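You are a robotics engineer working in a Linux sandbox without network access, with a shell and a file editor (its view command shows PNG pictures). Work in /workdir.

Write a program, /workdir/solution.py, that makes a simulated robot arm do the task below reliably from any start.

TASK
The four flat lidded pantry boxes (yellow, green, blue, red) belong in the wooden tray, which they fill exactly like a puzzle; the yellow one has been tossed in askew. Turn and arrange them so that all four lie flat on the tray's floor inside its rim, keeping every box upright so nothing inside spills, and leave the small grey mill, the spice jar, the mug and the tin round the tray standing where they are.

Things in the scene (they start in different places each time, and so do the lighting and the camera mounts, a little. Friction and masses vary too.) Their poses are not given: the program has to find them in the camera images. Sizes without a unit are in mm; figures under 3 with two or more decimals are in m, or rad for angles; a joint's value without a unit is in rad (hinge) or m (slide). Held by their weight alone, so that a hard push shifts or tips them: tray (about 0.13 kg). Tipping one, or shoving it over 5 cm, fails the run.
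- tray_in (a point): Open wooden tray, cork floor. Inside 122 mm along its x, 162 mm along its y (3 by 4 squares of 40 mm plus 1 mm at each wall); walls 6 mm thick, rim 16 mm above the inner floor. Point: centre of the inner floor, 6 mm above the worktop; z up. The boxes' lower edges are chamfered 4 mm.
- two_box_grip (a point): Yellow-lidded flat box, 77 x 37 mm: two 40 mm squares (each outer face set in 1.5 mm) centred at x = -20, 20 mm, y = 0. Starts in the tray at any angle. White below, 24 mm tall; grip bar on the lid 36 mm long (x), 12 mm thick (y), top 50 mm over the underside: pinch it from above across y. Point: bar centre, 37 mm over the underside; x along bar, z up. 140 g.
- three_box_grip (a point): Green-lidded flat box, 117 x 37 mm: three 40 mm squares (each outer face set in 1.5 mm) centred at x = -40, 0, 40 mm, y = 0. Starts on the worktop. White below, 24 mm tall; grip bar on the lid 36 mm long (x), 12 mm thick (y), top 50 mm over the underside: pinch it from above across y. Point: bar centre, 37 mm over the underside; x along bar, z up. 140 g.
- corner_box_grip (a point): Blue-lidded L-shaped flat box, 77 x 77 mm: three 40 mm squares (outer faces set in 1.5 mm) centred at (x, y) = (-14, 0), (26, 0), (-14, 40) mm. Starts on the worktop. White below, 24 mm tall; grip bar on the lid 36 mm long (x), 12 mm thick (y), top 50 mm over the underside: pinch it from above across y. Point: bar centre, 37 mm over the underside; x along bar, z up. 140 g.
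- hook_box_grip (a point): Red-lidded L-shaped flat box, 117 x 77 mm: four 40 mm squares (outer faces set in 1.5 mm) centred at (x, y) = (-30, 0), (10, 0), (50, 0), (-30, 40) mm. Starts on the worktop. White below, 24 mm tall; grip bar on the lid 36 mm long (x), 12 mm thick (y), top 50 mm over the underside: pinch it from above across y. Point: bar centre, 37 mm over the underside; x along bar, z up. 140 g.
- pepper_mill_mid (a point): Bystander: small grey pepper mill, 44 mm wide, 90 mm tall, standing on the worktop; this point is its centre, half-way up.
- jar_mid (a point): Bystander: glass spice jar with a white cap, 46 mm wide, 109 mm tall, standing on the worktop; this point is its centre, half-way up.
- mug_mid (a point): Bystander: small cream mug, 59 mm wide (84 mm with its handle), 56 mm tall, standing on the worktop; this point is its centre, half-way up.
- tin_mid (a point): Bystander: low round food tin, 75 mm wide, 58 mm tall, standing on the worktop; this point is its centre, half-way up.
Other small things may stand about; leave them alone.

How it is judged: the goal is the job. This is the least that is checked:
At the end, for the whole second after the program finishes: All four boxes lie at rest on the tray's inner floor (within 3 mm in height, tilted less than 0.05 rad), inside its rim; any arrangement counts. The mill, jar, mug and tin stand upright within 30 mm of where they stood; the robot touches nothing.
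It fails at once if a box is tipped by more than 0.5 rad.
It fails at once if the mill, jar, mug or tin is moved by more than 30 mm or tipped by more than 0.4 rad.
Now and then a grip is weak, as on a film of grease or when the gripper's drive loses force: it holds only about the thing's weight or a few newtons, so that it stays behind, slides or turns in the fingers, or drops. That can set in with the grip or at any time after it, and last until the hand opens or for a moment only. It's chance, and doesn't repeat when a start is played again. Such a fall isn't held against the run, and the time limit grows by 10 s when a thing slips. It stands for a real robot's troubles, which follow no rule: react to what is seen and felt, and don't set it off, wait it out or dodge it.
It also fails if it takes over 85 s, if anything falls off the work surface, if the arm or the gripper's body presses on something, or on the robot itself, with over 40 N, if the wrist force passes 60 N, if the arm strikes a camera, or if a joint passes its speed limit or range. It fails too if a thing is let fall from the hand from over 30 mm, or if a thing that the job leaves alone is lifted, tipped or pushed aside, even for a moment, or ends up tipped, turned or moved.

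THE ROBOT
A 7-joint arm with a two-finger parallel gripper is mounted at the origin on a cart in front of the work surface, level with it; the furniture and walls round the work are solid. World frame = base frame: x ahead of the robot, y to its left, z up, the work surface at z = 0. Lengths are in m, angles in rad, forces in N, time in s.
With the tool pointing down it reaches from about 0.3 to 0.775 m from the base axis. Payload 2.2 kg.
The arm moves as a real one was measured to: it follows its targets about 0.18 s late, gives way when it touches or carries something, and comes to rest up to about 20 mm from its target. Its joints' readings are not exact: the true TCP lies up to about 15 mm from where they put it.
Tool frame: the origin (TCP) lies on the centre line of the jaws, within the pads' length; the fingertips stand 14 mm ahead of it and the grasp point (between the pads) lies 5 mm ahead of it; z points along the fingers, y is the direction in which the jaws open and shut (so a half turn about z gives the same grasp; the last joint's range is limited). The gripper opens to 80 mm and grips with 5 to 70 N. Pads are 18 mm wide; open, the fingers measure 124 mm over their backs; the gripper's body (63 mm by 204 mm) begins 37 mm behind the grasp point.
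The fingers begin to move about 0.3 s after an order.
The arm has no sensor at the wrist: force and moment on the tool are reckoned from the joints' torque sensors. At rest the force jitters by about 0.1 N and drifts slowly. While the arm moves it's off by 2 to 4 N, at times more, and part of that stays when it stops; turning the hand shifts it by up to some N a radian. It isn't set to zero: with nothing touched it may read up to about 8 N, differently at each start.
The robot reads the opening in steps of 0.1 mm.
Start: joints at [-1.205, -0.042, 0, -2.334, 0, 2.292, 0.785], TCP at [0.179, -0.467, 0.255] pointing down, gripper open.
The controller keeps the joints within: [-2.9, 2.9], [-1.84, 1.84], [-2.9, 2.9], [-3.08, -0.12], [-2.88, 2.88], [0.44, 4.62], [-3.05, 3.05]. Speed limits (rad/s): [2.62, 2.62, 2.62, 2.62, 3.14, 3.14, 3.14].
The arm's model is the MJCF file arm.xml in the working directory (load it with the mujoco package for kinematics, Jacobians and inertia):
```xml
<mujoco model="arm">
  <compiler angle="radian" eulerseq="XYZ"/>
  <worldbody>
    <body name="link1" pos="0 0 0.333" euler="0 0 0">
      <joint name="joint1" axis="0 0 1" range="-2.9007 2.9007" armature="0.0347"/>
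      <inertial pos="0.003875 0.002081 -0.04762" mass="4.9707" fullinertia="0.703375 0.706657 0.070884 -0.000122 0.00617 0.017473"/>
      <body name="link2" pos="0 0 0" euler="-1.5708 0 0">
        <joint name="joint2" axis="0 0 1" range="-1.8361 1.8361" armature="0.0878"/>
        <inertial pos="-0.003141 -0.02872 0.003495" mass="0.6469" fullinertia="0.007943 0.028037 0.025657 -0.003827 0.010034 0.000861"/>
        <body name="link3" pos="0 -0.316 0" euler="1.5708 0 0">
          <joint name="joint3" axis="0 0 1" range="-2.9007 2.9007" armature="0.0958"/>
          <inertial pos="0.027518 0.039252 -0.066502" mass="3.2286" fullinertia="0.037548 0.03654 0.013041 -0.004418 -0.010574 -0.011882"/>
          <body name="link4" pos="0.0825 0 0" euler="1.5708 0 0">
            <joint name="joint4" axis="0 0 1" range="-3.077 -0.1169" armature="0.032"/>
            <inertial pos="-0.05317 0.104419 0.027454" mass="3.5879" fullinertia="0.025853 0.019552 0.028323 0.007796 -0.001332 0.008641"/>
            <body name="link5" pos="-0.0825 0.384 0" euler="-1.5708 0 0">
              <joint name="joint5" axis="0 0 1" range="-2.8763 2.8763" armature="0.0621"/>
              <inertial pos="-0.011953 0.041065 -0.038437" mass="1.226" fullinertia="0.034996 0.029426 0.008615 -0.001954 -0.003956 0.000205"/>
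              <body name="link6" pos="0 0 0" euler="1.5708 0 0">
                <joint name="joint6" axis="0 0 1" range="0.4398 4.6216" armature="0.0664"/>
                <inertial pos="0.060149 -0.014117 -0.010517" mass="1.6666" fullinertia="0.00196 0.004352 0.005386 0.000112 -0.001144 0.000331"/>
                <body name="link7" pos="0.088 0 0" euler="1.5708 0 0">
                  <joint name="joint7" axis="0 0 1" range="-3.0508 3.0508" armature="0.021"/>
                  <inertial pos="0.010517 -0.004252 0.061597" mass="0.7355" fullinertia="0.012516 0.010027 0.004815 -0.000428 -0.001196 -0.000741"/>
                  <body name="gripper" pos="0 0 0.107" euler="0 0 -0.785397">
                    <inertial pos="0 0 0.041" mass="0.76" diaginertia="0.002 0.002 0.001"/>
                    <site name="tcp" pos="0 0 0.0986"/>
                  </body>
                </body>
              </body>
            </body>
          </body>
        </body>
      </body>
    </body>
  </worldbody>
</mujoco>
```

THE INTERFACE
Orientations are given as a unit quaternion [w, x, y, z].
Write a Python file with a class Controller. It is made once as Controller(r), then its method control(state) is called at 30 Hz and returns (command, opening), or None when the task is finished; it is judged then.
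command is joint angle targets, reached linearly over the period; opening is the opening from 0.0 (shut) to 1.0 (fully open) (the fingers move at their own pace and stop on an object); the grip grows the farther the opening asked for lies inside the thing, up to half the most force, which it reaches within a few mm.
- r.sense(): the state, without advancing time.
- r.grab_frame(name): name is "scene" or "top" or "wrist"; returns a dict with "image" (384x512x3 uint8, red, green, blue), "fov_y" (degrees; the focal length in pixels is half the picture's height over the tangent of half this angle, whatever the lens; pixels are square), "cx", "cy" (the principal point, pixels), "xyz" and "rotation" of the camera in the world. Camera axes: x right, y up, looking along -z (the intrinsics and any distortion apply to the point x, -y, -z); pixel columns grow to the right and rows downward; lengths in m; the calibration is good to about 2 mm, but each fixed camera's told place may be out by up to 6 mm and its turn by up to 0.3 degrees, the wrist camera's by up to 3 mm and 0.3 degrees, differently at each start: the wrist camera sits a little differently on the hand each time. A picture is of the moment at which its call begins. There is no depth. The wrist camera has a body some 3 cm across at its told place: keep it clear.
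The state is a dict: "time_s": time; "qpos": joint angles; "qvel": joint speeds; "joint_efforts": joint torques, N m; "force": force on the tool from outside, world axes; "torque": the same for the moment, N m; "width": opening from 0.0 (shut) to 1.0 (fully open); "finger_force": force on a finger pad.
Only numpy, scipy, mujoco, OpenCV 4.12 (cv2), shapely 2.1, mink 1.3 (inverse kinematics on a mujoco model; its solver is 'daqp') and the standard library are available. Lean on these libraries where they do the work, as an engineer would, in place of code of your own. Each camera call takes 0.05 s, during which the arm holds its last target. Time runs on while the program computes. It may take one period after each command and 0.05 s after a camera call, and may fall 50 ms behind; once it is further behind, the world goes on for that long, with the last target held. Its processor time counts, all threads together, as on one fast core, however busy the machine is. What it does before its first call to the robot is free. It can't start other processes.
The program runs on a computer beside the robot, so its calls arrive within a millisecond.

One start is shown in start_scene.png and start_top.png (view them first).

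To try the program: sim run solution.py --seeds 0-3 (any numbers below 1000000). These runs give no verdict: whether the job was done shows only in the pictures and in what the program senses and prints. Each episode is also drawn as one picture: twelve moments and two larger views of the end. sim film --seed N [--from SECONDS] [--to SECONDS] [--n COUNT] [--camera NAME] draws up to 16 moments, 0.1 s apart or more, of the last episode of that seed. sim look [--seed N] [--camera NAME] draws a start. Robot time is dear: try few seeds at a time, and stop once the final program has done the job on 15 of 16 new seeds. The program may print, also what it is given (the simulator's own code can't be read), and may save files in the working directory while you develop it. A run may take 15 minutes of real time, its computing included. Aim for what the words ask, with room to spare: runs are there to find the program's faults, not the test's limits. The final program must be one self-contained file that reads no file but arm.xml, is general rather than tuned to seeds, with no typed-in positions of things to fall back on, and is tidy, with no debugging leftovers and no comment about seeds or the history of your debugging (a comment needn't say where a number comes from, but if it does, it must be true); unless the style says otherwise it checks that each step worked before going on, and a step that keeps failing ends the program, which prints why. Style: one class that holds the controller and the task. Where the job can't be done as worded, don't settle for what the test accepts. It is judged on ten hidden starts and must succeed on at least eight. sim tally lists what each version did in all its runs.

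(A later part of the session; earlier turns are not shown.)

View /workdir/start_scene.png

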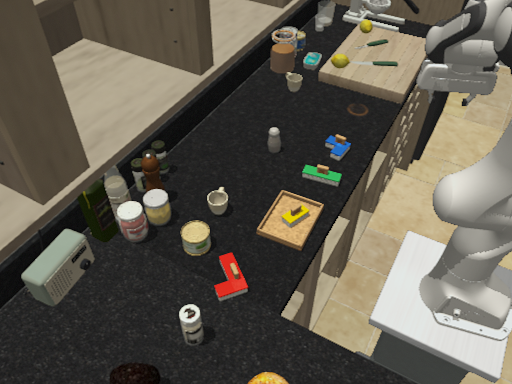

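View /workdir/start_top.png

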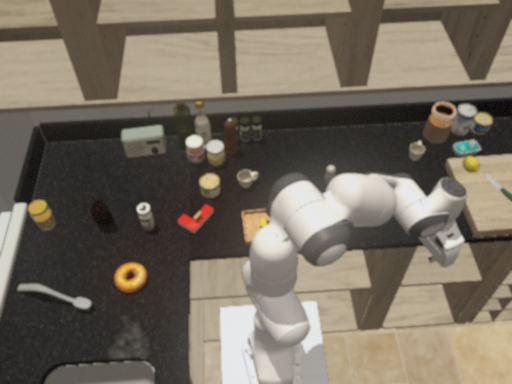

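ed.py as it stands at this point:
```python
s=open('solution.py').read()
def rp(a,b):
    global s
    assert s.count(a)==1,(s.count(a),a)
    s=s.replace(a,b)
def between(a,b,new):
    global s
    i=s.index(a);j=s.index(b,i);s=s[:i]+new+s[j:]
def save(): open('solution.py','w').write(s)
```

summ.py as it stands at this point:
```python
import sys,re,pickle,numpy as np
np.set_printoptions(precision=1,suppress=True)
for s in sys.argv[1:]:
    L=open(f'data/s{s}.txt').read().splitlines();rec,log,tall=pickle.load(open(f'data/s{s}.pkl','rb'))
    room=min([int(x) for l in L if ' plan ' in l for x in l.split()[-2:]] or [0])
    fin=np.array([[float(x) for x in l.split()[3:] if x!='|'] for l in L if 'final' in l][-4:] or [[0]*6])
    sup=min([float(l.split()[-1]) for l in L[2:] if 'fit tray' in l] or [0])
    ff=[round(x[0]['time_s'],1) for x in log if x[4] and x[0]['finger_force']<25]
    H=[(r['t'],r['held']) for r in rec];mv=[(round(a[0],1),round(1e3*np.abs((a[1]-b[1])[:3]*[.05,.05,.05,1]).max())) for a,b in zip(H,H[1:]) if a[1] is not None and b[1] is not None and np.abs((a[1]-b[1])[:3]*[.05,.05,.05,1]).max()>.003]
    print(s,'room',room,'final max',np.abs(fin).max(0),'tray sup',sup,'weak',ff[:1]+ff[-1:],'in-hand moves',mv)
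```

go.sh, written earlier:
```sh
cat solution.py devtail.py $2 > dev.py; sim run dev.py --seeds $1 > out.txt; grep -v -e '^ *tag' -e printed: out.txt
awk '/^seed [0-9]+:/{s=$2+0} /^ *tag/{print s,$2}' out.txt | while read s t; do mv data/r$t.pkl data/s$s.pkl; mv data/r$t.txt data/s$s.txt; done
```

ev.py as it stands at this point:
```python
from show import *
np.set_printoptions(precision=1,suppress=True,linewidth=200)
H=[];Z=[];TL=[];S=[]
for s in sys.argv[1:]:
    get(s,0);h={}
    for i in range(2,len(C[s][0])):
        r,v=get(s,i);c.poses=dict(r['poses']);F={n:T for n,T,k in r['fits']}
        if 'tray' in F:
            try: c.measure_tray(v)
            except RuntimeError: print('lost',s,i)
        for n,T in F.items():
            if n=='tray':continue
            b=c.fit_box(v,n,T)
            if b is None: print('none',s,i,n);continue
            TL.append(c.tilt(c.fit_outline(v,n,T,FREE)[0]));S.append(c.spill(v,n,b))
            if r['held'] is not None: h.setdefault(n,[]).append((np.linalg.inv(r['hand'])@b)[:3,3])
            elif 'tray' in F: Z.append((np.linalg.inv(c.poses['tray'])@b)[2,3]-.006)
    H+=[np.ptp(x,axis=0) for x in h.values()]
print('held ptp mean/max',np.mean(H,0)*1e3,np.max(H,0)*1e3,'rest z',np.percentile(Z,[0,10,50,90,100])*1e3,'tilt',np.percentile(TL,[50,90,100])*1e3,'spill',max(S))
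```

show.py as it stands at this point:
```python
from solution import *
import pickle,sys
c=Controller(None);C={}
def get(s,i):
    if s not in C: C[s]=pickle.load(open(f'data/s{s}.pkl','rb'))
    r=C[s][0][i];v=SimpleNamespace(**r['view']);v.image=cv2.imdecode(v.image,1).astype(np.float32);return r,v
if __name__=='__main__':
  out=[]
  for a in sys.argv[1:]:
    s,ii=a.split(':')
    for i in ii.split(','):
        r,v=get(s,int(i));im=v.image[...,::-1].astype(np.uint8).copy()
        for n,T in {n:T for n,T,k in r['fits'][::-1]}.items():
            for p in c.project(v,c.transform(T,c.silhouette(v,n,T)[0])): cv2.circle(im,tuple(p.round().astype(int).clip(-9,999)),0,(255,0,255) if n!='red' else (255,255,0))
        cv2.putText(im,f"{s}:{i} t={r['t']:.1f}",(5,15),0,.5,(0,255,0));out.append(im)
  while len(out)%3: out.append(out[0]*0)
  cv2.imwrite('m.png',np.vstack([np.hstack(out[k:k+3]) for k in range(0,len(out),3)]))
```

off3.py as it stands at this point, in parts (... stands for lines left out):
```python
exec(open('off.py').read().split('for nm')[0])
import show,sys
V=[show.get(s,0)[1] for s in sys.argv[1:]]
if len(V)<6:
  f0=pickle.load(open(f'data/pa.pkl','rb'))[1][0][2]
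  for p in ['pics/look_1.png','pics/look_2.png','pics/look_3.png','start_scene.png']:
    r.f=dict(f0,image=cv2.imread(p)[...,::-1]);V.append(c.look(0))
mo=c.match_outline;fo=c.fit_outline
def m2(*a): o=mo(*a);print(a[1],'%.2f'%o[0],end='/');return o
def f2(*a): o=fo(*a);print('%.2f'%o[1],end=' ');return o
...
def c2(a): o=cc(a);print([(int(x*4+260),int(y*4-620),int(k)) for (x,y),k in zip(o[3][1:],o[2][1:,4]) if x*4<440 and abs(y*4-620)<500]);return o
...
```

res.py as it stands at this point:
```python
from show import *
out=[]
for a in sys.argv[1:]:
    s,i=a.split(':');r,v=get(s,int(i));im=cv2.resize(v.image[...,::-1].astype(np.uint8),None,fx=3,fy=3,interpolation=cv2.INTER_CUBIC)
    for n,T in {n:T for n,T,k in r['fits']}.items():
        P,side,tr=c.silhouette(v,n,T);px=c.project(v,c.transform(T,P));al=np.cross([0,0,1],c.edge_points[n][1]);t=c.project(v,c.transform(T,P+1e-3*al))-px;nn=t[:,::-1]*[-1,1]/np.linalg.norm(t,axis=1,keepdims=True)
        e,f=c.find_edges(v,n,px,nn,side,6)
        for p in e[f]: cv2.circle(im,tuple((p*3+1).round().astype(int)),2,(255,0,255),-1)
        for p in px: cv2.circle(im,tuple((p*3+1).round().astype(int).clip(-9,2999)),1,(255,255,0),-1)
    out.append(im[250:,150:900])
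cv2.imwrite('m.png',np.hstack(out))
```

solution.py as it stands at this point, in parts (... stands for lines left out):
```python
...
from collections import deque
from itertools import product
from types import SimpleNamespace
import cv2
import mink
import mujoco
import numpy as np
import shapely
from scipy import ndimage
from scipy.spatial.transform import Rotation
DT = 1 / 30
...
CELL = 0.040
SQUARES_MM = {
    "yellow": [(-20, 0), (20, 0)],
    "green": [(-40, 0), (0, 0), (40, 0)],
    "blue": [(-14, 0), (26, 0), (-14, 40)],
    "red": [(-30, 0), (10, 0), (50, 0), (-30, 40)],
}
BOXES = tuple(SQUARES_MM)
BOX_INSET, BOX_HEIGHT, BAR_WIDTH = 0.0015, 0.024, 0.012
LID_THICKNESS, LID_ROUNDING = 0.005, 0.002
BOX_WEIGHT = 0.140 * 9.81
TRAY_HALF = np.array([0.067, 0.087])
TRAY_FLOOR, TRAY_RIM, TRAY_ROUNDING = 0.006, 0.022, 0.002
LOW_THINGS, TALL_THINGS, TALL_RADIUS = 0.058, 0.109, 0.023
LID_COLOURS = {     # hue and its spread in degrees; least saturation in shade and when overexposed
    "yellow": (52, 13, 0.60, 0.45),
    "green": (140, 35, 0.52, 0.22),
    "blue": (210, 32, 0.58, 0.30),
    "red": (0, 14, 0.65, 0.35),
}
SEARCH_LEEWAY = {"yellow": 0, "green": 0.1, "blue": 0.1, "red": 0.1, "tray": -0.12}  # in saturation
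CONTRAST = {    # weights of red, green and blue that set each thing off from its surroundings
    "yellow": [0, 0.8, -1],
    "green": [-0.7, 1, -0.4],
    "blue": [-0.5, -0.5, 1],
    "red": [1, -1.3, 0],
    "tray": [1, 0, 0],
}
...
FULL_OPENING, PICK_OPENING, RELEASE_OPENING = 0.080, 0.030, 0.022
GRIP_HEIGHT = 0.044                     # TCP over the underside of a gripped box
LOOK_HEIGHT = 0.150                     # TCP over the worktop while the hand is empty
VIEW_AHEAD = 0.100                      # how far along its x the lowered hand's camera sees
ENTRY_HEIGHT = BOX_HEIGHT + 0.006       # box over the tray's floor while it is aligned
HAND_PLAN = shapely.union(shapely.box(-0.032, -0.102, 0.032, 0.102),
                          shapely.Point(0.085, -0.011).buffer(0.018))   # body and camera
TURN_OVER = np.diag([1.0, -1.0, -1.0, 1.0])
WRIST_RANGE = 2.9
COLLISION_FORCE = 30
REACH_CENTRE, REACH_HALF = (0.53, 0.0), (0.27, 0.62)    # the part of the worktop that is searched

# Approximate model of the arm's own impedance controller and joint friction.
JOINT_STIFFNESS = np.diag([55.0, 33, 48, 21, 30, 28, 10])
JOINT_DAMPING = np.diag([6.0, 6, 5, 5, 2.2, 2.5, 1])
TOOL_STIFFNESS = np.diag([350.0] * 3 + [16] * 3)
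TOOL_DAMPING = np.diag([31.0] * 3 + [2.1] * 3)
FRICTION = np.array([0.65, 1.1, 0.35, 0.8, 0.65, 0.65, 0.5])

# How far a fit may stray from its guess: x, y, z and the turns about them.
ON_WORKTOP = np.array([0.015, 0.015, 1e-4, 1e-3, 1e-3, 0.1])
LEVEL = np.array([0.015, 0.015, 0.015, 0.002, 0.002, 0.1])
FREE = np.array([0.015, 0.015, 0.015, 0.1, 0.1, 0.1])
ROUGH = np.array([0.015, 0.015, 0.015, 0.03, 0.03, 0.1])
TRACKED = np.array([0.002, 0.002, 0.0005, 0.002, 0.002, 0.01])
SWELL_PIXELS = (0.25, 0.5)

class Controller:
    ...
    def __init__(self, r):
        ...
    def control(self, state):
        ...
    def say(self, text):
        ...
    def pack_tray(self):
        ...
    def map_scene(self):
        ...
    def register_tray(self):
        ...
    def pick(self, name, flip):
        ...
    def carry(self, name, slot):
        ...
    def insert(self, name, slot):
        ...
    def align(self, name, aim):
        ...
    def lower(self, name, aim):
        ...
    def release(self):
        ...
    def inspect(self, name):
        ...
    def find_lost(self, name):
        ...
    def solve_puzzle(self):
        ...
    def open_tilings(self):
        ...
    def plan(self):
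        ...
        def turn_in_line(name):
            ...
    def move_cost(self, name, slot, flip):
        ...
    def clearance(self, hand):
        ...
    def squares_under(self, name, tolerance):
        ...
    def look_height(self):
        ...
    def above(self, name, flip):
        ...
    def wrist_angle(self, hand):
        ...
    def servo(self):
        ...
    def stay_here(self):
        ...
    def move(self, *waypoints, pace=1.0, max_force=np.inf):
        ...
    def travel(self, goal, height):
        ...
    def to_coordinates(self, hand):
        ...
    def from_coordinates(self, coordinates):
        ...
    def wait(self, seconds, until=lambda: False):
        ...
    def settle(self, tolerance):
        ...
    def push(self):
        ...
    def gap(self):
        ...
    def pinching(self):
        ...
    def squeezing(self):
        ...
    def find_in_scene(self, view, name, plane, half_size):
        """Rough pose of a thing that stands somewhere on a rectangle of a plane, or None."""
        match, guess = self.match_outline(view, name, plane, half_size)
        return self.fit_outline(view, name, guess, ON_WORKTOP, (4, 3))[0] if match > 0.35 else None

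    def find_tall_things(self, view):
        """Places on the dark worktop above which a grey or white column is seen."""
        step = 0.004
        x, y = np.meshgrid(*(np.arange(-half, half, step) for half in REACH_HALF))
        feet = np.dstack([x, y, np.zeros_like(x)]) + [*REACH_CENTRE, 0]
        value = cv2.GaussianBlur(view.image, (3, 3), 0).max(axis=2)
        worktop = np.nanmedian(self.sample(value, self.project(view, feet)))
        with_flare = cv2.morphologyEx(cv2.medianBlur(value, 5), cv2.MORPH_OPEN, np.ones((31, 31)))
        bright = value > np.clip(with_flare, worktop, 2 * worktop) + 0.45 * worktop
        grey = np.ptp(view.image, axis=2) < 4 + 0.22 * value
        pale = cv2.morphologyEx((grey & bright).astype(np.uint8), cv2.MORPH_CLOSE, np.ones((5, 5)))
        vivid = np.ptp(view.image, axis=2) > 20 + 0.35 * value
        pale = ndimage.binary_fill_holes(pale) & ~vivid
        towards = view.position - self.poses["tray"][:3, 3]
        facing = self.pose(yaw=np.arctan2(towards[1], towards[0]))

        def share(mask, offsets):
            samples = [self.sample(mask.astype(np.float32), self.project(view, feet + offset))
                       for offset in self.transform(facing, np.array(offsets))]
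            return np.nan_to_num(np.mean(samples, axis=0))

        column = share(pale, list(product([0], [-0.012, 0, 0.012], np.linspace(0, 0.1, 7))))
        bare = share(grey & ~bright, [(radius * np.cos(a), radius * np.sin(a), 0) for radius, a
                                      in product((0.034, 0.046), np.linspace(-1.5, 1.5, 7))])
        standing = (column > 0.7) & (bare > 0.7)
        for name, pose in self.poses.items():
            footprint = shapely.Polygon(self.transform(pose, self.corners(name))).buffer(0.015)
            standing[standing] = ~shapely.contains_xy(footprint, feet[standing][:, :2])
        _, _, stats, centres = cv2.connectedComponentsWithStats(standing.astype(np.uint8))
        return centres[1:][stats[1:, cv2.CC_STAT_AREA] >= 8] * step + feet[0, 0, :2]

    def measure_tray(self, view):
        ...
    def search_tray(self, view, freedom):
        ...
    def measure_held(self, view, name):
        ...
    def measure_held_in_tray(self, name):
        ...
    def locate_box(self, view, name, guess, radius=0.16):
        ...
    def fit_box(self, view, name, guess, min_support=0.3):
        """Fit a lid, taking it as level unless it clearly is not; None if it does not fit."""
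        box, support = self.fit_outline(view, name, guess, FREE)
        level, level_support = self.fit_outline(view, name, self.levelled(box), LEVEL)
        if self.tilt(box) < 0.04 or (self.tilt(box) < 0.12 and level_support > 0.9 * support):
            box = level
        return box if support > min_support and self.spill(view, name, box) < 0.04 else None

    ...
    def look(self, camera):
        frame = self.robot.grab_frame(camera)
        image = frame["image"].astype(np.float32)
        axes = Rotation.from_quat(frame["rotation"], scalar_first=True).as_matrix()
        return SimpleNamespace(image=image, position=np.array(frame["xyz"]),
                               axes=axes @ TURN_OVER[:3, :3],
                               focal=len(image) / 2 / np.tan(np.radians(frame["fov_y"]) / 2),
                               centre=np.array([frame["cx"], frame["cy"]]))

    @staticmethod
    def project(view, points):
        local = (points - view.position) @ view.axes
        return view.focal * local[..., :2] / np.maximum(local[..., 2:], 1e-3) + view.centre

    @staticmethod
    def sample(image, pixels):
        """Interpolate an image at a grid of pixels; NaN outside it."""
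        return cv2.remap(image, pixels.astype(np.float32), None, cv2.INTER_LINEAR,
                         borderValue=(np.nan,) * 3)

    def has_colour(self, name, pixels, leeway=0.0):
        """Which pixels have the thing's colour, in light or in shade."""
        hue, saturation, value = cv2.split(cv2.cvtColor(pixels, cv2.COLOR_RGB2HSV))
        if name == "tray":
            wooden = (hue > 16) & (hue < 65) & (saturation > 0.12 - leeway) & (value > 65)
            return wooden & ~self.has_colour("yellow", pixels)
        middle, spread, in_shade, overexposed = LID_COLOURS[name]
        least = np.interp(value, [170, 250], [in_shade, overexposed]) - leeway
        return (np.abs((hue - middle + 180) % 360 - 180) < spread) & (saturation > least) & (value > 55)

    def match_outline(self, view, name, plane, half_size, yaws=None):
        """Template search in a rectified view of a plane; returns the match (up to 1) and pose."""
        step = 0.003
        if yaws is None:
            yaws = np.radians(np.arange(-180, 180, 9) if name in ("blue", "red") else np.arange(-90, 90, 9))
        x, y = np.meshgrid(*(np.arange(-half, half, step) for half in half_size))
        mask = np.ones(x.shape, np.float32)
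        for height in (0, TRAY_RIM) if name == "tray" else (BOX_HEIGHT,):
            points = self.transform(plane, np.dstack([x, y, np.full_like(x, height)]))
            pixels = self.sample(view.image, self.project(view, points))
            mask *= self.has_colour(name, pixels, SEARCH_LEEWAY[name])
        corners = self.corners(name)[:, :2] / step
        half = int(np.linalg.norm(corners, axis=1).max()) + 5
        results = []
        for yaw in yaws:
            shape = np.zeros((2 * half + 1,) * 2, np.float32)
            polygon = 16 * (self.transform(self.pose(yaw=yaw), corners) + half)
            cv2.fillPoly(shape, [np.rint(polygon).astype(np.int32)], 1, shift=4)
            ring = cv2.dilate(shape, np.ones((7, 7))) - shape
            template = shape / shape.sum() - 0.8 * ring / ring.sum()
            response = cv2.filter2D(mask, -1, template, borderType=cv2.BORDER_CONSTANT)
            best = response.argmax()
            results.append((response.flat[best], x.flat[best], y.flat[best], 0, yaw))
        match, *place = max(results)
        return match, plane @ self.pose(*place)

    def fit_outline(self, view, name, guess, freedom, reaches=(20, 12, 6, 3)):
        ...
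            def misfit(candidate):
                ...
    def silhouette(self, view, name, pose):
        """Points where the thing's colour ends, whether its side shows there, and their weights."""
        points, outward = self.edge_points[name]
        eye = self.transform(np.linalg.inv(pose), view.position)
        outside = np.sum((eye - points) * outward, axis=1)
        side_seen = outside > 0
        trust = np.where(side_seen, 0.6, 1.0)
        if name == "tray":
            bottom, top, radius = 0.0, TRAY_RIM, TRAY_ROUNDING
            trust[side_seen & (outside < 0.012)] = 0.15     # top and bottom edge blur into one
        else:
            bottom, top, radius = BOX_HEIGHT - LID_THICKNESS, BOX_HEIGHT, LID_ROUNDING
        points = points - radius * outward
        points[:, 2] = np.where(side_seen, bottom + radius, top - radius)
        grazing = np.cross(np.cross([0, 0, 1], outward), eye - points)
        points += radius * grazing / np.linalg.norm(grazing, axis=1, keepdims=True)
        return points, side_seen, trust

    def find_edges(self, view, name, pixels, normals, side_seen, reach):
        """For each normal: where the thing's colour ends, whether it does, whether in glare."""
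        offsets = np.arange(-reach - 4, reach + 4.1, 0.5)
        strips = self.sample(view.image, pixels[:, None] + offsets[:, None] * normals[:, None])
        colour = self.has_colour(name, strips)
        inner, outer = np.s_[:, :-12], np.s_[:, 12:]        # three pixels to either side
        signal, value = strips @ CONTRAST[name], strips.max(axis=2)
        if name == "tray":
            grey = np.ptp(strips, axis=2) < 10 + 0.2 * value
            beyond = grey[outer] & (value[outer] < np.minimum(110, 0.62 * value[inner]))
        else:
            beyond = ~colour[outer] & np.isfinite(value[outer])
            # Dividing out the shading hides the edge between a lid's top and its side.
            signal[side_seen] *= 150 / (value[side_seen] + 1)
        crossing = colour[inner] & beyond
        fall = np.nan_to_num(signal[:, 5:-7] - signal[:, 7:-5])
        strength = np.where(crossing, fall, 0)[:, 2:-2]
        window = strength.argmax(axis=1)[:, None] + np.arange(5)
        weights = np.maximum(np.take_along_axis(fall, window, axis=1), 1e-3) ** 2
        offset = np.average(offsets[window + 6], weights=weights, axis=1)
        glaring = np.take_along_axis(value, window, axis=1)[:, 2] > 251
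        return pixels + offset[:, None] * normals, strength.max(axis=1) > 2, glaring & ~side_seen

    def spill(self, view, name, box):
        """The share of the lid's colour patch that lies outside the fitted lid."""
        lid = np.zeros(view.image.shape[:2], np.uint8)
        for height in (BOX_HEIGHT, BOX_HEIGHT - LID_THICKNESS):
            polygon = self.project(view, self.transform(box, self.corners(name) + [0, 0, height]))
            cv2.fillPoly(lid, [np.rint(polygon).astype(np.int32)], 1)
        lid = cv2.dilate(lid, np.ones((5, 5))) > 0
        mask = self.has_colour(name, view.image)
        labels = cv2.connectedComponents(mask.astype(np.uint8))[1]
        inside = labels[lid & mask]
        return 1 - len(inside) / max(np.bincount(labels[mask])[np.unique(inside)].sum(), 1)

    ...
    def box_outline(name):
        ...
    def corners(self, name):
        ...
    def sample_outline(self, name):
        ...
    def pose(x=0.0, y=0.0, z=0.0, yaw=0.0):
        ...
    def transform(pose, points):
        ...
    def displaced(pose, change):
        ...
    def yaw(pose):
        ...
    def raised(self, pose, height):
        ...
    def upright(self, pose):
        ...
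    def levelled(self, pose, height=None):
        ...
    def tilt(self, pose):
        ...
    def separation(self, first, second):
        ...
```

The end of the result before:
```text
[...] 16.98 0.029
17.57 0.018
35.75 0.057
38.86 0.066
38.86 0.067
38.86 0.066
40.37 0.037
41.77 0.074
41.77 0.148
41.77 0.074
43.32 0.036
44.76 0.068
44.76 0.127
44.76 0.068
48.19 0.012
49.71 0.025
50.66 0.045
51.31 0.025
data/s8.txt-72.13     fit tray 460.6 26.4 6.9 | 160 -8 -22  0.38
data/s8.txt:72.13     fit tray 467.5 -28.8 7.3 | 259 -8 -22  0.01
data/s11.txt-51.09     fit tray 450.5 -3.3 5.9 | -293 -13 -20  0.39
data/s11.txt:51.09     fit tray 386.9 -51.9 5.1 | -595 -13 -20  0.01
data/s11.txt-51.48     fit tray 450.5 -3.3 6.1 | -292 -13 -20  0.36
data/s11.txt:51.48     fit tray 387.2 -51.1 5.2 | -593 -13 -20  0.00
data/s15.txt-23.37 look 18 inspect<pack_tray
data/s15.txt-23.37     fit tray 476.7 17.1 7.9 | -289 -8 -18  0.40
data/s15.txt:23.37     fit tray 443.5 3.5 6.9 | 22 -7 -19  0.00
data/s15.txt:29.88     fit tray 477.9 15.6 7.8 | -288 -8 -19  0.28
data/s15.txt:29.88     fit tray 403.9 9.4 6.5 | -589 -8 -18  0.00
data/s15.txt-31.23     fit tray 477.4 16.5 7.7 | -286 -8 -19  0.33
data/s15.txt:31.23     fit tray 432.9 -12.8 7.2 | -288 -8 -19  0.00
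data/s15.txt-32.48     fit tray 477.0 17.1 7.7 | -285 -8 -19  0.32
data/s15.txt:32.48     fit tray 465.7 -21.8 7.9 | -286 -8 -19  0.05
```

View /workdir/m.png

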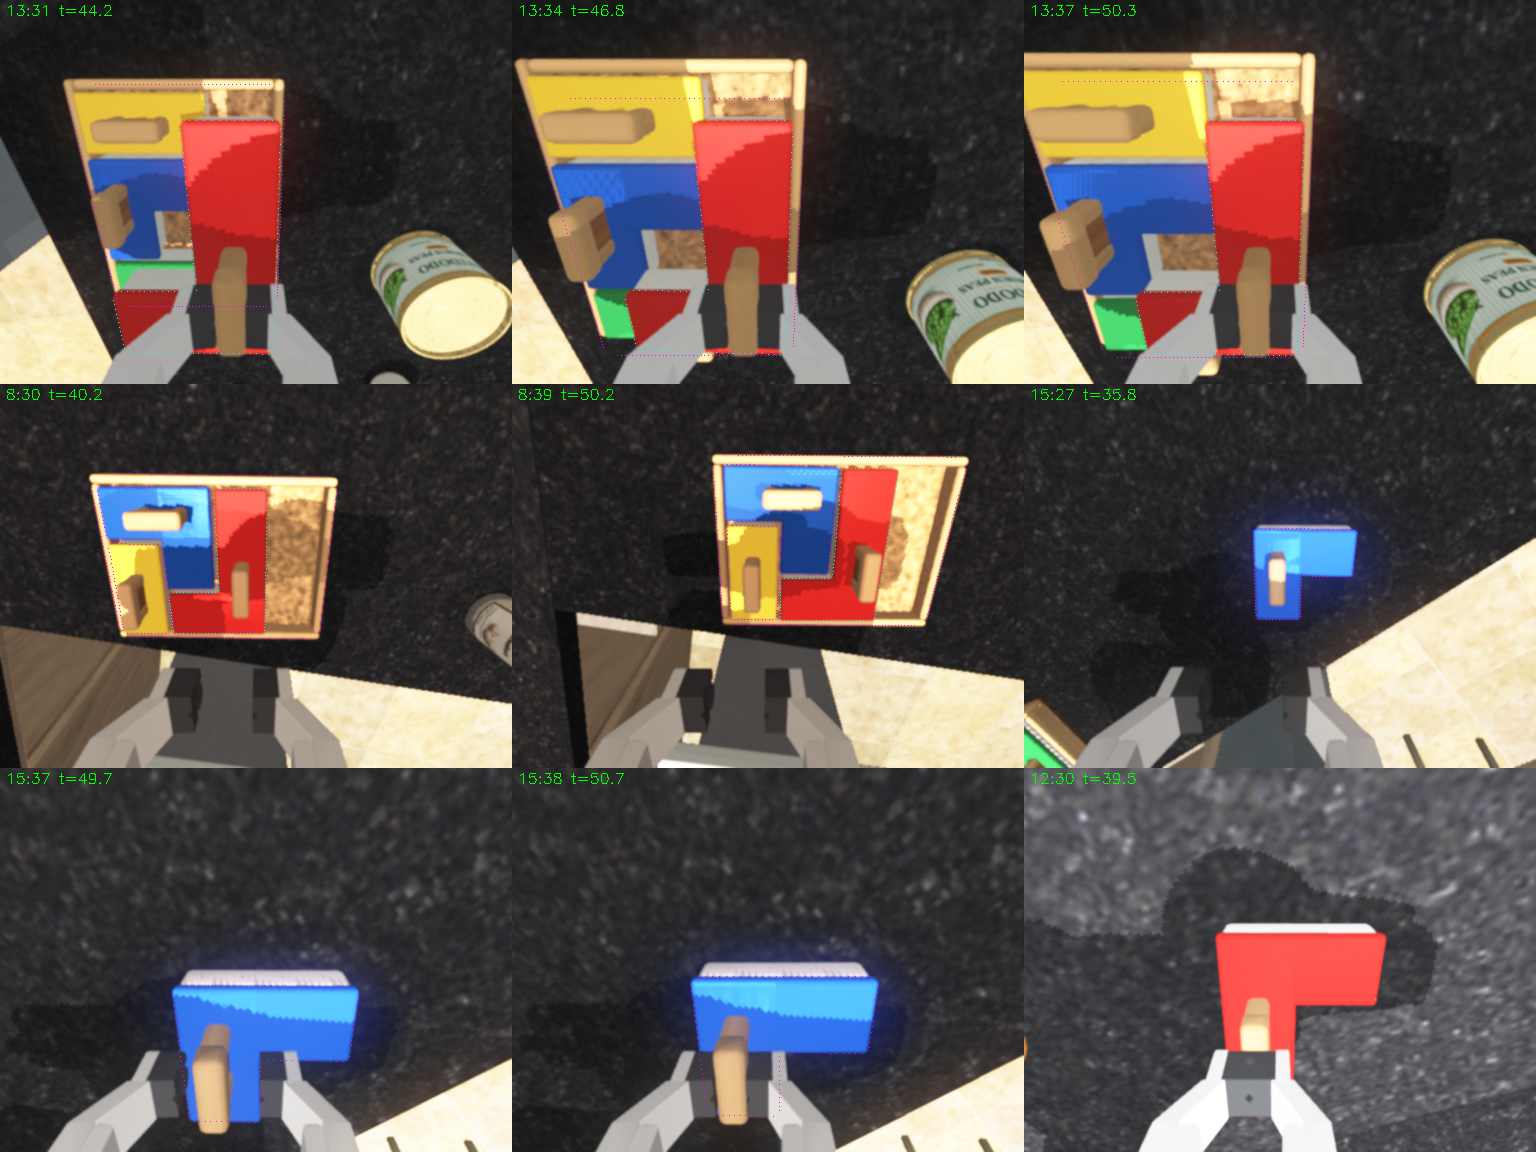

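```bash
cd /workdir; python - <<'E'
from ed import *
rp('''            wooden = (hue > 16) & (hue < 65) & (saturation > 0.12 - leeway) & (value > 65)
''','''            wooden = (hue > 20) & (hue < 65) & (pixels[..., 1] - pixels[..., 2] > 18)
''')
rp('''            mask *= self.has_colour(name, pixels, SEARCH_LEEWAY[name])
''','''            if name == "tray":
                coloured = np.any([self.has_colour(thing, pixels) for thing in self.outline], axis=0)
                mask *= coloured & (np.ptp(pixels, axis=2) > 0.25 * pixels.max(axis=2))
            else:
                mask *= self.has_colour(name, pixels, leeway=0.1 * (name != "yellow"))
''')
between("SEARCH_LEEWAY =","CONTRAST = {","")
between("            grey = np.ptp(strips","        else:\n            beyond",'''            # Glare tints the worktop, but less than the wood of a shaded outer wall.
            tint = strips[..., 1] - strips[..., 2]
            worktop = ((value < 125) & (np.ptp(strips, axis=2) < 0.65 * value)
                       & (tint < np.where(side_seen, 19, 27)[:, None]))
            beyond = worktop[outer] & (value[outer] < 0.66 * value[inner])
''')
rp('''        crossing = colour[inner] & beyond
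''','''        crossing = colour[inner] & beyond
''')
rp('''        return pixels + offset[:, None] * normals, strength.max(axis=1) > 2, glaring & ~side_seen
''','''        edges, found = pixels + offset[:, None] * normals, strength.max(axis=1) > 2
        if name == "tray":
            found &= ~shapely.contains_xy(view.fingers, edges)      # as dark as the worktop
        return edges, found, glaring & ~side_seen
''')
between("        return SimpleNamespace(image","    @staticmethod\n    def project",'''        view = SimpleNamespace(image=image, position=np.array(frame["xyz"]),
                               axes=axes @ TURN_OVER[:3, :3],
                               focal=len(image) / 2 / np.tan(np.radians(frame["fov_y"]) / 2),
                               centre=np.array([frame["cx"], frame["cy"]]))
        fingers = self.project(view, self.transform(self.hand, FINGER_HULL))
        view.fingers = shapely.MultiPoint(fingers).convex_hull
        return view

''')
rp("TURN_OVER = ","""FINGER_HULL = np.array([(x, side * y, z) for x in (-0.013, 0.013) for side in (-1, 1)
                        for y, z in ((0.027, -0.016), (0.046, 0.032))])
TURN_OVER = """)
rp('''        labels = cv2.connectedComponents(mask''','''        if not (lid & mask).any():
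            return 1.0
        value = view.image.max(axis=2)
        mask &= value > min(140, 0.8 * np.percentile(value[lid & mask], 20))    # not the lid's halo
        labels = cv2.connectedComponents(mask''')
rp("max(np.bincount(labels[mask])[np.unique(inside)].sum(), 1)","np.bincount(labels[mask])[np.unique(inside)].sum()")
rp('''        """Fit a lid, taking it as level unless it clearly is not; None if it does not fit."""
        box, support = self.fit_outline(view, name, guess, FREE)
        level, level_support = self.fit_outline(view, name, self.levelled(box), LEVEL)
        if self.tilt(box) < 0.04 or (self.tilt(box) < 0.12 and level_support > 0.9 * support):
            box = level
''','''        """Fit a lid; None if it does not fit.

        Tilt and height are the least certain, so the box is taken to be level, and
        a free one near the tray's floor to lie on it, if that fits about as well.
        """
        box, support = self.fit_outline(view, name, guess, FREE)
        if self.tilt(box) < 0.12:
            tray = self.poses["tray"]
            in_tray = np.linalg.inv(tray) @ box
            x, y, z = in_tray[:3, 3] - [0, 0, TRAY_FLOOR]
            if self.held is None and (np.abs([x, y, z]) < [*TRAY_HALF, 0.007]).all():
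                start, freedom, share = tray @ self.pose(x, y, TRAY_FLOOR, self.yaw(in_tray)), RESTING, 0.75
            else:
                start, freedom, share = self.levelled(box), LEVEL, 0.9
            level, level_support = self.fit_outline(view, name, start, freedom)
            if self.tilt(box) < 0.04 or level_support > share * support:
                box = level
''')
import ed; ed.s=ed.s.replace("ON_WORKTOP","RESTING")
rp('''        return self.fit_outline(view, name, guess, RESTING, (4, 3))[0] if match > 0.35 else None''','''        pose, support = self.fit_outline(view, name, guess, RESTING, (4, 3))
        return pose if match > 0.3 and support > 0.3 else None''')
save()
E
sed -i 's/astype(np.float32);return r,v/astype(np.float32);v.fingers=shapely.MultiPoint(c.project(v,c.transform(r["hand"],FINGER_HULL))).convex_hull;return r,v/' show.py
python - <<'E'
s=open('ev.py').read()
s=s.replace("c.poses=dict(r['poses']);","c.poses=dict(r['poses']);c.held=r['held'];")
s=s.replace("get(s,0);h={}\n","""get(s,0);h={}
    if len(C[s][0])<2: continue
    c.look=lambda n:get(s,0)[1];c.map_scene();T,k=c.search_tray(get(s,1)[1],ROUGH);print(s,'reg %.2f sep %.0f z %.0f'%(k,1e3*c.separation(T,c.poses['tray']),T[2,3]*1e3),end=' ');tr=T;K=[];D=[]
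""").replace("            try: c.measure_tray(v)\n","""            c.poses['tray']=tr;K.append(c.fit_outline(v,'tray',tr,TRACKED)[1])
            try: c.measure_tray(v);D.append(c.separation(tr,c.poses['tray']));tr=c.poses['tray']
""").replace("    H+=","    print('track sup min %.2f step max %.1f'%(min(K+[1]),max(D+[0])*1e3))\n    H+=")
open('ev.py','w').write(s)
E
python ev.py $(seq 4 15); python off3.py $(seq 4 15)
```

View /workdir/m.png

```text
4 reg 0.86 sep 9 z 4 track sup min 0.19 step max 4.1
5 reg 0.96 sep 8 z 5 track sup min 0.30 step max 5.6
6 reg 0.89 sep 12 z 9 track sup min 0.31 step max 4.1
7 reg 1.00 sep 19 z 8 track sup min 0.30 step max 3.1
8 reg 0.95 sep 8 z 7 track sup min 0.32 step max 3.3
9 reg 1.00 sep 20 z 8 track sup min 1.00 step max 0.0
11 reg 0.84 sep 17 z 6 track sup min 0.15 step max 5.8
12 reg 0.95 sep 12 z 8 track sup min 0.38 step max 2.8
13 reg 1.00 sep 17 z 8 track sup min 0.09 step max 6.8
14 reg 0.99 sep 17 z 7 track sup min 1.00 step max 0.0
15 reg 1.00 sep 20 z 8 none 15 27 blue
none 15 29 blue
none 15 31 blue
none 15 33 blue
none 15 34 blue
track sup min 0.32 step max 2.4
held ptp mean/max [0.6 0.2 1.6] [ 2.4  0.8 17.9] rest z [-0.1 -0.  -0.   0.   1.1] tilt [14.8 31.1 97.7] spill 0.0022166805209199447
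24
tray 0.84/0.68 yellow 0.72/0.78 green 0.74/0.87 blue 0.81/1.00 red 0.78/0.91 [(644, -217, 59), (481, 225, 98), (313, 250, 13), (633, 309, 108)]

tray 0.86/0.69 yellow 0.73/0.84 green 0.69/0.83 blue 0.76/0.93 red 0.75/0.91 [(658, -298, 73), (260, 246, 2), (317, 254, 20), (639, 303, 100), (478, 411, 98)]

tray 0.80/0.85 yellow 0.66/0.78 green 0.71/0.84 blue 0.76/0.95 red 0.80/0.87 [(643, 7, 95), (320, 24, 1), (316, 250, 41), (635, 290, 51), (451, 415, 93)]

tray 0.92/0.72 yellow 0.75/0.95 green 0.78/0.93 blue 0.75/0.87 red 0.69/0.90 [(460, -456, 1), (464, -440, 7), (446, -388, 73), (637, -254, 77), (644, -39, 41), (304, 252, 41)]

tray 0.92/1.00 yellow 0.72/0.82 green 0.65/0.80 blue 0.75/0.87 red 0.78/0.90 [(450, -223, 113), (641, -20, 52), (651, 235, 102), (316, 251, 27)]

tray 0.88/1.00 yellow 0.75/0.85 green 0.72/0.88 blue 0.73/0.94 red 0.74/0.91 [(456, -268, 1), (456, -258, 2), (444, -210, 128), (618, -209, 80), (289, 260, 78), (647, 255, 60)]

tray 0.84/1.00 yellow 0.74/0.88 green 0.63/0.80 blue 0.64/0.88 red 0.81/0.98 [(652, -64, 3), (648, -48, 1), (627, 269, 107), (481, 409, 102)]

tray 0.86/1.00 yellow 0.69/0.81 green 0.68/0.86 blue 0.74/0.94 red 0.80/0.90 [(497, -398, 129), (627, -260, 102), (284, 257, 81), (631, 280, 64)]

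tray 0.86/0.70 yellow 0.71/0.82 green 0.74/0.86 blue 0.74/0.85 red 0.75/0.91 [(279, -496, 116), (276, -444, 1), (486, -391, 146), (316, -372, 1), (312, -352, 1), (312, -328, 3), (308, -304, 1), (304, -290, 2), (655, -214, 107), (314, 15, 59), (316, 248, 14), (648, 287, 54)]

tray 0.88/0.97 yellow 0.72/0.85 green 0.73/1.00 blue 0.74/0.94 red 0.79/0.92 [(312, -266, 2), (454, -230, 134), (309, -228, 15), (624, -213, 101), (310, -200, 5), (627, 255, 60), (312, 240, 1), (285, 259, 85), (296, 248, 1)]

tray 0.86/1.00 yellow 0.76/0.95 green 0.73/0.87 blue 0.65/0.75 red 0.83/1.00 [(441, -211, 123), (662, -13, 54), (312, 258, 2), (619, 296, 109)]

tray 0.88/0.68 yellow 0.73/0.82 green 0.71/0.88 blue 0.69/0.89 red 0.78/0.96 [(276, -496, 3), (282, -484, 2), (276, -476, 1), (292, -272, 1), (284, -264, 1), (627, -212, 70), (639, -39, 100), (304, 252, 45), (476, 412, 100)]
```

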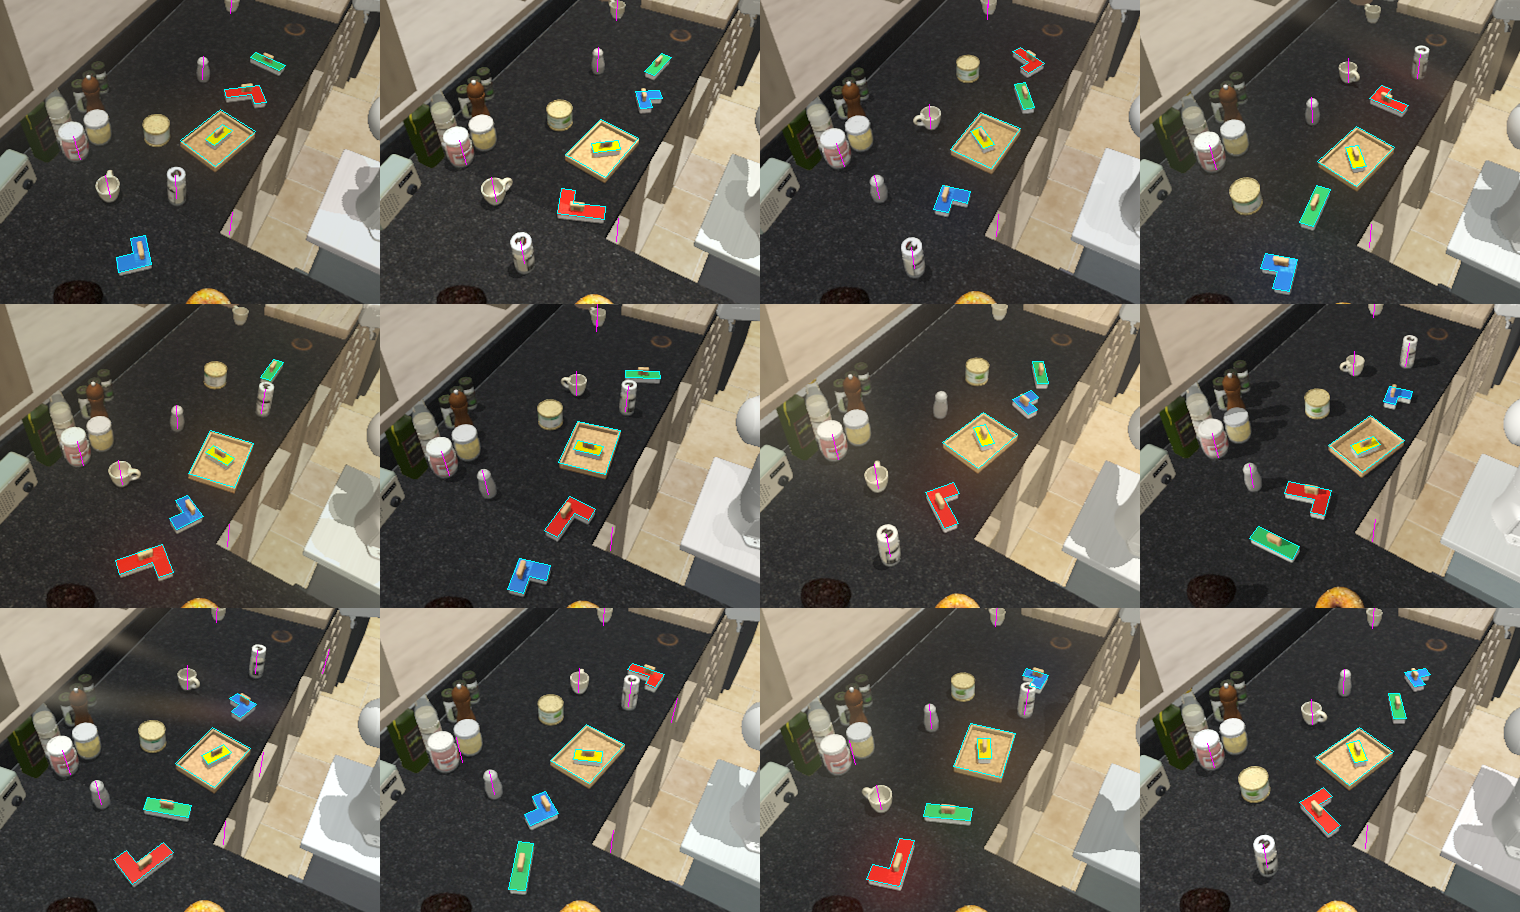

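```bash
cd /workdir; python - <<'E'
from ed import *
rp("+ 0.45 * worktop","+ 16")
rp('''        standing = (column > 0.7) & (bare > 0.7)
''','''        other = cv2.morphologyEx((bright | ~grey).astype(np.uint8), cv2.MORPH_CLOSE, np.ones((3, 3)))
        off_worktop = share(cv2.blur(other.astype(np.float32), (61, 61)) > 0.55, [(0, 0, 0)])
        standing = (column > 0.7) & (bare > 0.6) & (off_worktop == 0)
''')
rp('''        other = cv2.morphologyEx((bright | ~grey).astype(np.uint8), cv2.MORPH_CLOSE, np.ones((3, 3)))
        off_worktop = share(cv2.blur(other.astype(np.float32), (61, 61)) > 0.55, [(0, 0, 0)])
        standing = (column > 0.7) & (bare > 0.6) & (off_worktop == 0)
''','''        dark = (grey & (value < worktop + 35)).astype(np.float32)
        on_worktop = share(cv2.blur(dark, (61, 61)), [(0, 0, 0)])
        standing = (column > 0.7) & (bare > 0.6) & (on_worktop > 0.58)
''')
save()
s=open('ev.py').read().replace("in r['fits']}","in r['fits'][::-1]}").replace("tr,TRACKED)[1])","tr,TRACKED)[1]);K[-1]<.25 and print('[%d %.2f]'%(i,K[-1]),end='')");open('ev.py','w').write(s)
E
python ev.py $(seq 4 15); python off3.py $(seq 4 15) | cut -c75- | grep .; python off3.py | cut -c75- | grep .; python -c "
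from show import *
P=lambda a:print(a.astype(int).tolist())
P(get(10,0)[1].image[160:205:2,240]);v=get(13,34)[1];P(v.image[48:75:2,100]);P(v.image[48:75:2,230])"
```

```text
4 reg 0.86 sep 9 z 4 [17 0.19]track sup min 0.19 step max 4.1
5 reg 0.96 sep 8 z 5 track sup min 0.30 step max 5.6
6 reg 0.89 sep 12 z 9 track sup min 0.31 step max 4.1
7 reg 1.00 sep 19 z 8 track sup min 0.30 step max 3.1
8 reg 0.95 sep 8 z 7 track sup min 0.32 step max 3.3
9 reg 1.00 sep 20 z 8 track sup min 1.00 step max 0.0
11 reg 0.84 sep 17 z 6 [19 0.15]track sup min 0.15 step max 5.8
12 reg 0.95 sep 12 z 8 track sup min 0.38 step max 2.8
13 reg 1.00 sep 17 z 8 [31 0.09]track sup min 0.09 step max 6.8
14 reg 0.99 sep 17 z 7 track sup min 1.00 step max 0.0
15 reg 1.00 sep 20 z 8 none 15 28 blue
none 15 30 blue
none 15 32 blue
none 15 34 blue
track sup min 0.32 step max 2.4
held ptp mean/max [0.9 0.3 1.7] [ 7.3  1.7 17.9] rest z [-0.1 -0.  -0.   0.   2.5] tilt [ 15.5  32.7 126.8] spill 0.0022166805209199447
91 [(644, -216, 63), (484, 221, 118), (314, 252, 18), (634, 307, 119)]
91 [(658, -298, 81), (318, 259, 10), (640, 302, 108), (478, 410, 116)]
87 [(643, 8, 107), (309, 260, 61), (635, 290, 53), (454, 412, 107)]
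90 [(452, -456, 1), (463, -442, 11), (448, -436, 1), (444, -383, 121), (637, -254, 95), (643, -38, 51), (304, 258, 25)]
90 [(454, -236, 161), (640, -20, 60), (651, 234, 111), (316, 255, 25)]
91 [(468, -292, 1), (468, -284, 1), (446, -221, 179), (619, -209, 84), (647, 255, 63), (296, 268, 49)]
98 [(656, -76, 1), (646, -51, 16), (627, 269, 119), (483, 409, 118)]
90 [(498, -401, 151), (626, -260, 107), (295, 259, 59), (630, 280, 72)]
91 [(500, -460, 1), (487, -396, 173), (655, -215, 112), (316, 250, 20), (647, 287, 61)]
92 [(454, -231, 154), (623, -213, 104), (628, 254, 70), (299, 261, 63)]
00 [(452, -256, 1), (442, -211, 147), (660, -11, 66), (315, 259, 18), (619, 296, 117)]
96 [(626, -211, 78), (640, -40, 109), (296, 264, 45), (477, 412, 127)]
[[58, 55, 51], [59, 56, 51], [59, 56, 51], [58, 55, 50], [209, 204, 189], [228, 224, 209], [214, 209, 194], [192, 188, 174], [158, 154, 141], [143, 137, 123], [143, 134, 120], [143, 135, 121], [143, 136, 122], [145, 137, 122], [141, 131, 119], [136, 126, 113], [136, 128, 116], [101, 95, 86], [67, 56, 48], [69, 58, 50], [67, 57, 49], [70, 60, 52], [73, 61, 52]]
[[32, 30, 28], [31, 27, 25], [30, 28, 23], [30, 26, 22], [34, 31, 25], [97, 77, 52], [201, 160, 106], [221, 178, 119], [223, 181, 119], [221, 178, 119], [210, 170, 113], [196, 155, 103], [169, 131, 86], [162, 124, 78]]
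[[57, 45, 42], [57, 45, 43], [57, 46, 39], [61, 46, 41], [62, 46, 39], [129, 98, 66], [246, 218, 150], [254, 241, 179], [255, 248, 197], [255, 251, 206], [255, 249, 196], [254, 240, 178], [240, 203, 137], [246, 211, 144]]
Traceback (most recent call last):
  File "/workdir/off3.py", line 7, in <module>
    r.f=dict(f0,image=cv2.imread(p)[...,::-1]);V.append(c.look(0))
                                                        ~~~~~~^^^
  File "/workdir/solution.py", line 660, in look
    fingers = self.project(view, self.transform(self.hand, FINGER_HULL))
                                 ~~~~~~~~~~~~~~^^^^^^^^^^^^^^^^^^^^^^^^
  File "/workdir/solution.py", line 847, in transform
    return points @ pose[:n, :n].T + pose[:n, 3]
                    ~~~~^^^^^^^^
TypeError: 'NoneType' object is not subscriptable
```

```bash
cd /workdir; sed -i 's/^import show,sys/import show,sys;c.hand=np.eye(4)/' off3.py; python - <<'E'
from ed import *
rp("        vivid = np.ptp","        untinted = view.image[..., 1] - view.image[..., 2] < 17\n        vivid = np.ptp")
between("        bare = share(","        standing = (col",'''        apron = [(radius * np.cos(angle), radius * np.sin(angle), 0)
                 for radius, angle in product((0.034, 0.046), np.linspace(-1.5, 1.5, 7))]
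        bare = share(untinted & ~bright, apron)
        dark = (untinted & (value < worktop + 35)).astype(np.float32)
        on_worktop = share(cv2.blur(dark, (61, 61)), [(0, 0, 0)])
''')
rp("(bare > 0.6)","(bare > 0.68)")
save()
E
python off3.py $(seq 4 15) | cut -c77- | grep .; python off3.py | cut -c77- | grep .; sed -i 's/im\[250:,150:900\]/im[100:,50:1100]/; s/in r\[.fits.\]}/in r["fits"][::-1]}/; s/np.hstack(out))/cv2.resize(np.hstack(out),None,fx=.6,fy=.6,interpolation=cv2.INTER_AREA))/; s/side,6)/side,20)/; s/e,f=c/e,f,_=c/; s/int)),2,/int)),4,/' res.py; python res.py 13:31 11:19 4:17
```

View /workdir/m.png

```text
 [(644, -216, 63), (480, 226, 99), (314, 252, 18), (633, 308, 113)]
 [(658, -298, 81), (318, 259, 10), (640, 303, 107), (498, 382, 2), (475, 414, 98)]
 [(643, 8, 106), (309, 260, 61), (635, 290, 53), (451, 415, 94)]
 [(464, -438, 2), (446, -389, 147), (637, -254, 95), (643, -38, 51), (304, 258, 25)]
 [(450, -222, 118), (640, -20, 60), (651, 235, 110), (316, 255, 22)]
 [(444, -211, 134), (619, -209, 84), (647, 255, 63), (296, 268, 49)]
 [(637, -49, 75), (627, 269, 117), (481, 411, 107), (516, 396, 1)]
 [(497, -398, 138), (626, -260, 107), (294, 260, 58), (630, 280, 72)]
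 [(504, -444, 1), (485, -388, 139), (508, -412, 1), (655, -216, 108), (316, 250, 20), (647, 287, 61)]
 [(453, -228, 137), (623, -213, 104), (628, 254, 70), (320, 240, 1), (296, 263, 53)]
 [(441, -207, 132), (660, -11, 66), (315, 259, 18), (619, 296, 117)]
 [(626, -211, 78), (640, -40, 109), (296, 264, 45), (475, 414, 114)]
 [(593, -292, 87), (622, 48, 72), (434, 197, 101)]
 [(614, -172, 93), (648, 4, 70), (441, 242, 97), (300, 271, 47), (262, 280, 2)]
 [(426, -378, 125), (621, 12, 105), (635, 262, 65), (295, 258, 51)]
 [(619, -282, 69), (628, 42, 105), (294, 242, 7), (472, 400, 104), (492, 372, 1), (504, 372, 1)]
```

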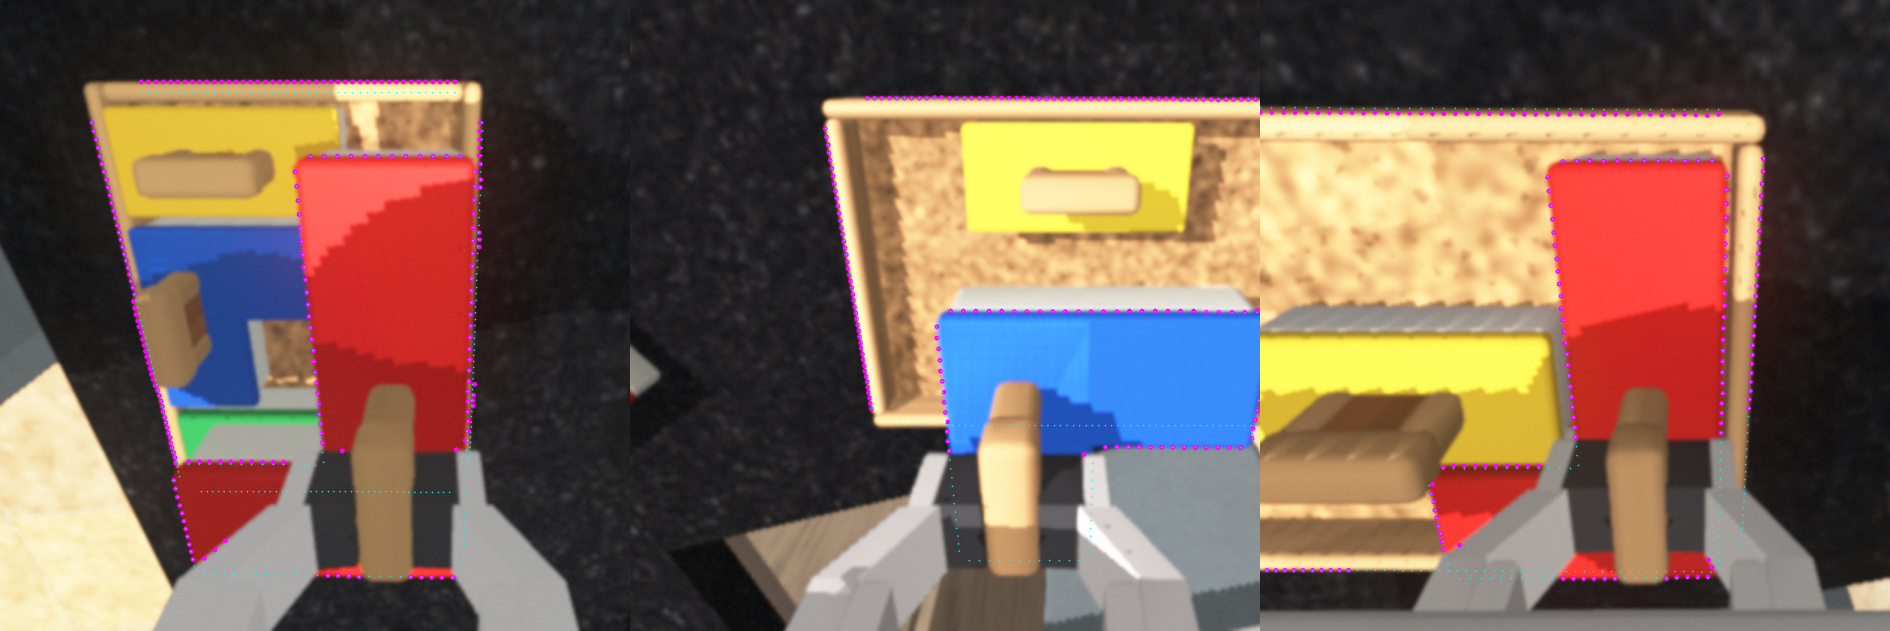

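```bash
cd /workdir; python - <<'E'
from ed import *
rp('''            bottom, top, radius = 0.0, TRAY_RIM, TRAY_ROUNDING
            trust[side_seen & (outside < 0.012)] = 0.15     # top and bottom edge blur into one
''','''            # Seen nearly edge-on, a wall's top and bottom blur into one edge between the two.
            bottom, top, radius = np.where(outside < 0.012, TRAY_RIM / 2, 0), TRAY_RIM, TRAY_ROUNDING
''')
rp("        trust = np.where(side_seen, 0.6, 1.0)\n","")
rp("return points, side_seen, trust","return points, side_seen, np.where(side_seen, 0.6, 1.0)")
rp("[0.002, 0.002, 0.0005, 0.002, 0.002, 0.01]","[0.005, 0.005, 0.0007, 0.002, 0.002, 0.02]")
save()
E
python ev.py $(seq 4 15); bash go.sh 9,10,13,14,15 | grep -v -e 'in place: ' -e drawn; python summ.py 9 10 13 14 15
```

```text
4 reg 0.86 sep 9 z 4 track sup min 0.39 step max 4.1
5 reg 0.96 sep 8 z 5 track sup min 0.30 step max 5.6
6 reg 0.92 sep 11 z 8 track sup min 0.31 step max 4.2
7 reg 1.00 sep 19 z 8 track sup min 0.30 step max 3.1
8 reg 0.95 sep 8 z 7 track sup min 0.32 step max 3.4
9 reg 1.00 sep 20 z 8 track sup min 1.00 step max 0.0
11 reg 0.84 sep 17 z 6 track sup min 0.31 step max 5.5
12 reg 0.95 sep 12 z 8 track sup min 0.38 step max 2.8
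13 reg 1.00 sep 17 z 8 track sup min 0.32 step max 6.8
14 reg 0.99 sep 17 z 7 track sup min 1.00 step max 0.0
15 reg 1.00 sep 20 z 8 none 15 28 blue
none 15 30 blue
none 15 32 blue
none 15 34 blue
track sup min 0.32 step max 2.5
held ptp mean/max [0.9 0.3 1.7] [ 7.3  1.7 18. ] rest z [-0.1 -0.  -0.   0.   2.3] tilt [ 15.3  32.8 128.7] spill 0.0022166805209199447
seed 9: ran (36.65 s, 1.17 s of it while the program computed)
  peaks (forces smoothed over 0.04 s; joint_speed as a share of its limit): {'wrist_N': 13.34, 'joint_speed': 0.58}
     18.2 s  the red box is not held firmly; gripping again
     21.5 s  the fingers did not get round the red box's bar
     25.3 s  the red box is not held firmly; gripping again
     30.5 s  the red box is not held firmly; gripping again
     34.7 s  the red box is not held firmly; gripping again
     35.4 s  giving up: the red box is not in place after five attempts
seed 10: ran (52.59 s, 1.27 s of it while the program computed)
  peaks (forces smoothed over 0.04 s; joint_speed as a share of its limit): {'wrist_N': 7.19, 'joint_speed': 0.59}
     51.1 s  all four boxes lie in the tray
seed 13: ran (50.83 s, 0.73 s of it while the program computed)
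  peaks (forces smoothed over 0.04 s; joint_speed as a share of its limit): {'wrist_N': 6.54, 'joint_speed': 0.6}
     49.3 s  all four boxes lie in the tray
seed 14: ran (49.57 s, 0.85 s of it while the program computed)
  peaks (forces smoothed over 0.04 s; joint_speed as a share of its limit): {'wrist_N': 8.48, 'joint_speed': 0.57}
     48.0 s  all four boxes lie in the tray
seed 15: ran (62.77 s, 0.57 s of it while the program computed)
  peaks (forces smoothed over 0.04 s; joint_speed as a share of its limit): {'wrist_N': 14.64, 'joint_speed': 0.58}
     40.1 s  the blue box is not held firmly; gripping again
     45.4 s  the blue box is not held firmly; gripping again
     45.4 s  the box has slipped out of the fingers
     50.7 s  the blue box is not held firmly; gripping again
     55.7 s  the blue box is not held firmly; gripping again
     61.0 s  the blue box is not held firmly; gripping again
     61.5 s  giving up: the blue box is not in place after five attempts
5 run
9 room 7 final max [0.5 0.7 0.  3.  0.  0. ] tray sup 0.3 weak [] in-hand moves []
10 room 47 final max [0.9 2.1 0.1 6.  0.  0. ] tray sup 0.32 weak [] in-hand moves []
13 room 41 final max [1.6 0.7 0.  6.  0.  0. ] tray sup 0.01 weak [] in-hand moves []
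14 room 33 final max [ 1.2  1.1  0.  17.   0.   0. ] tray sup 0.31 weak [] in-hand moves []
15 room 44 final max [0.9 0.8 0.  8.  0.  0. ] tray sup 0.08 weak [6.9, 45.4] in-hand moves [(8.2, 5)]
```

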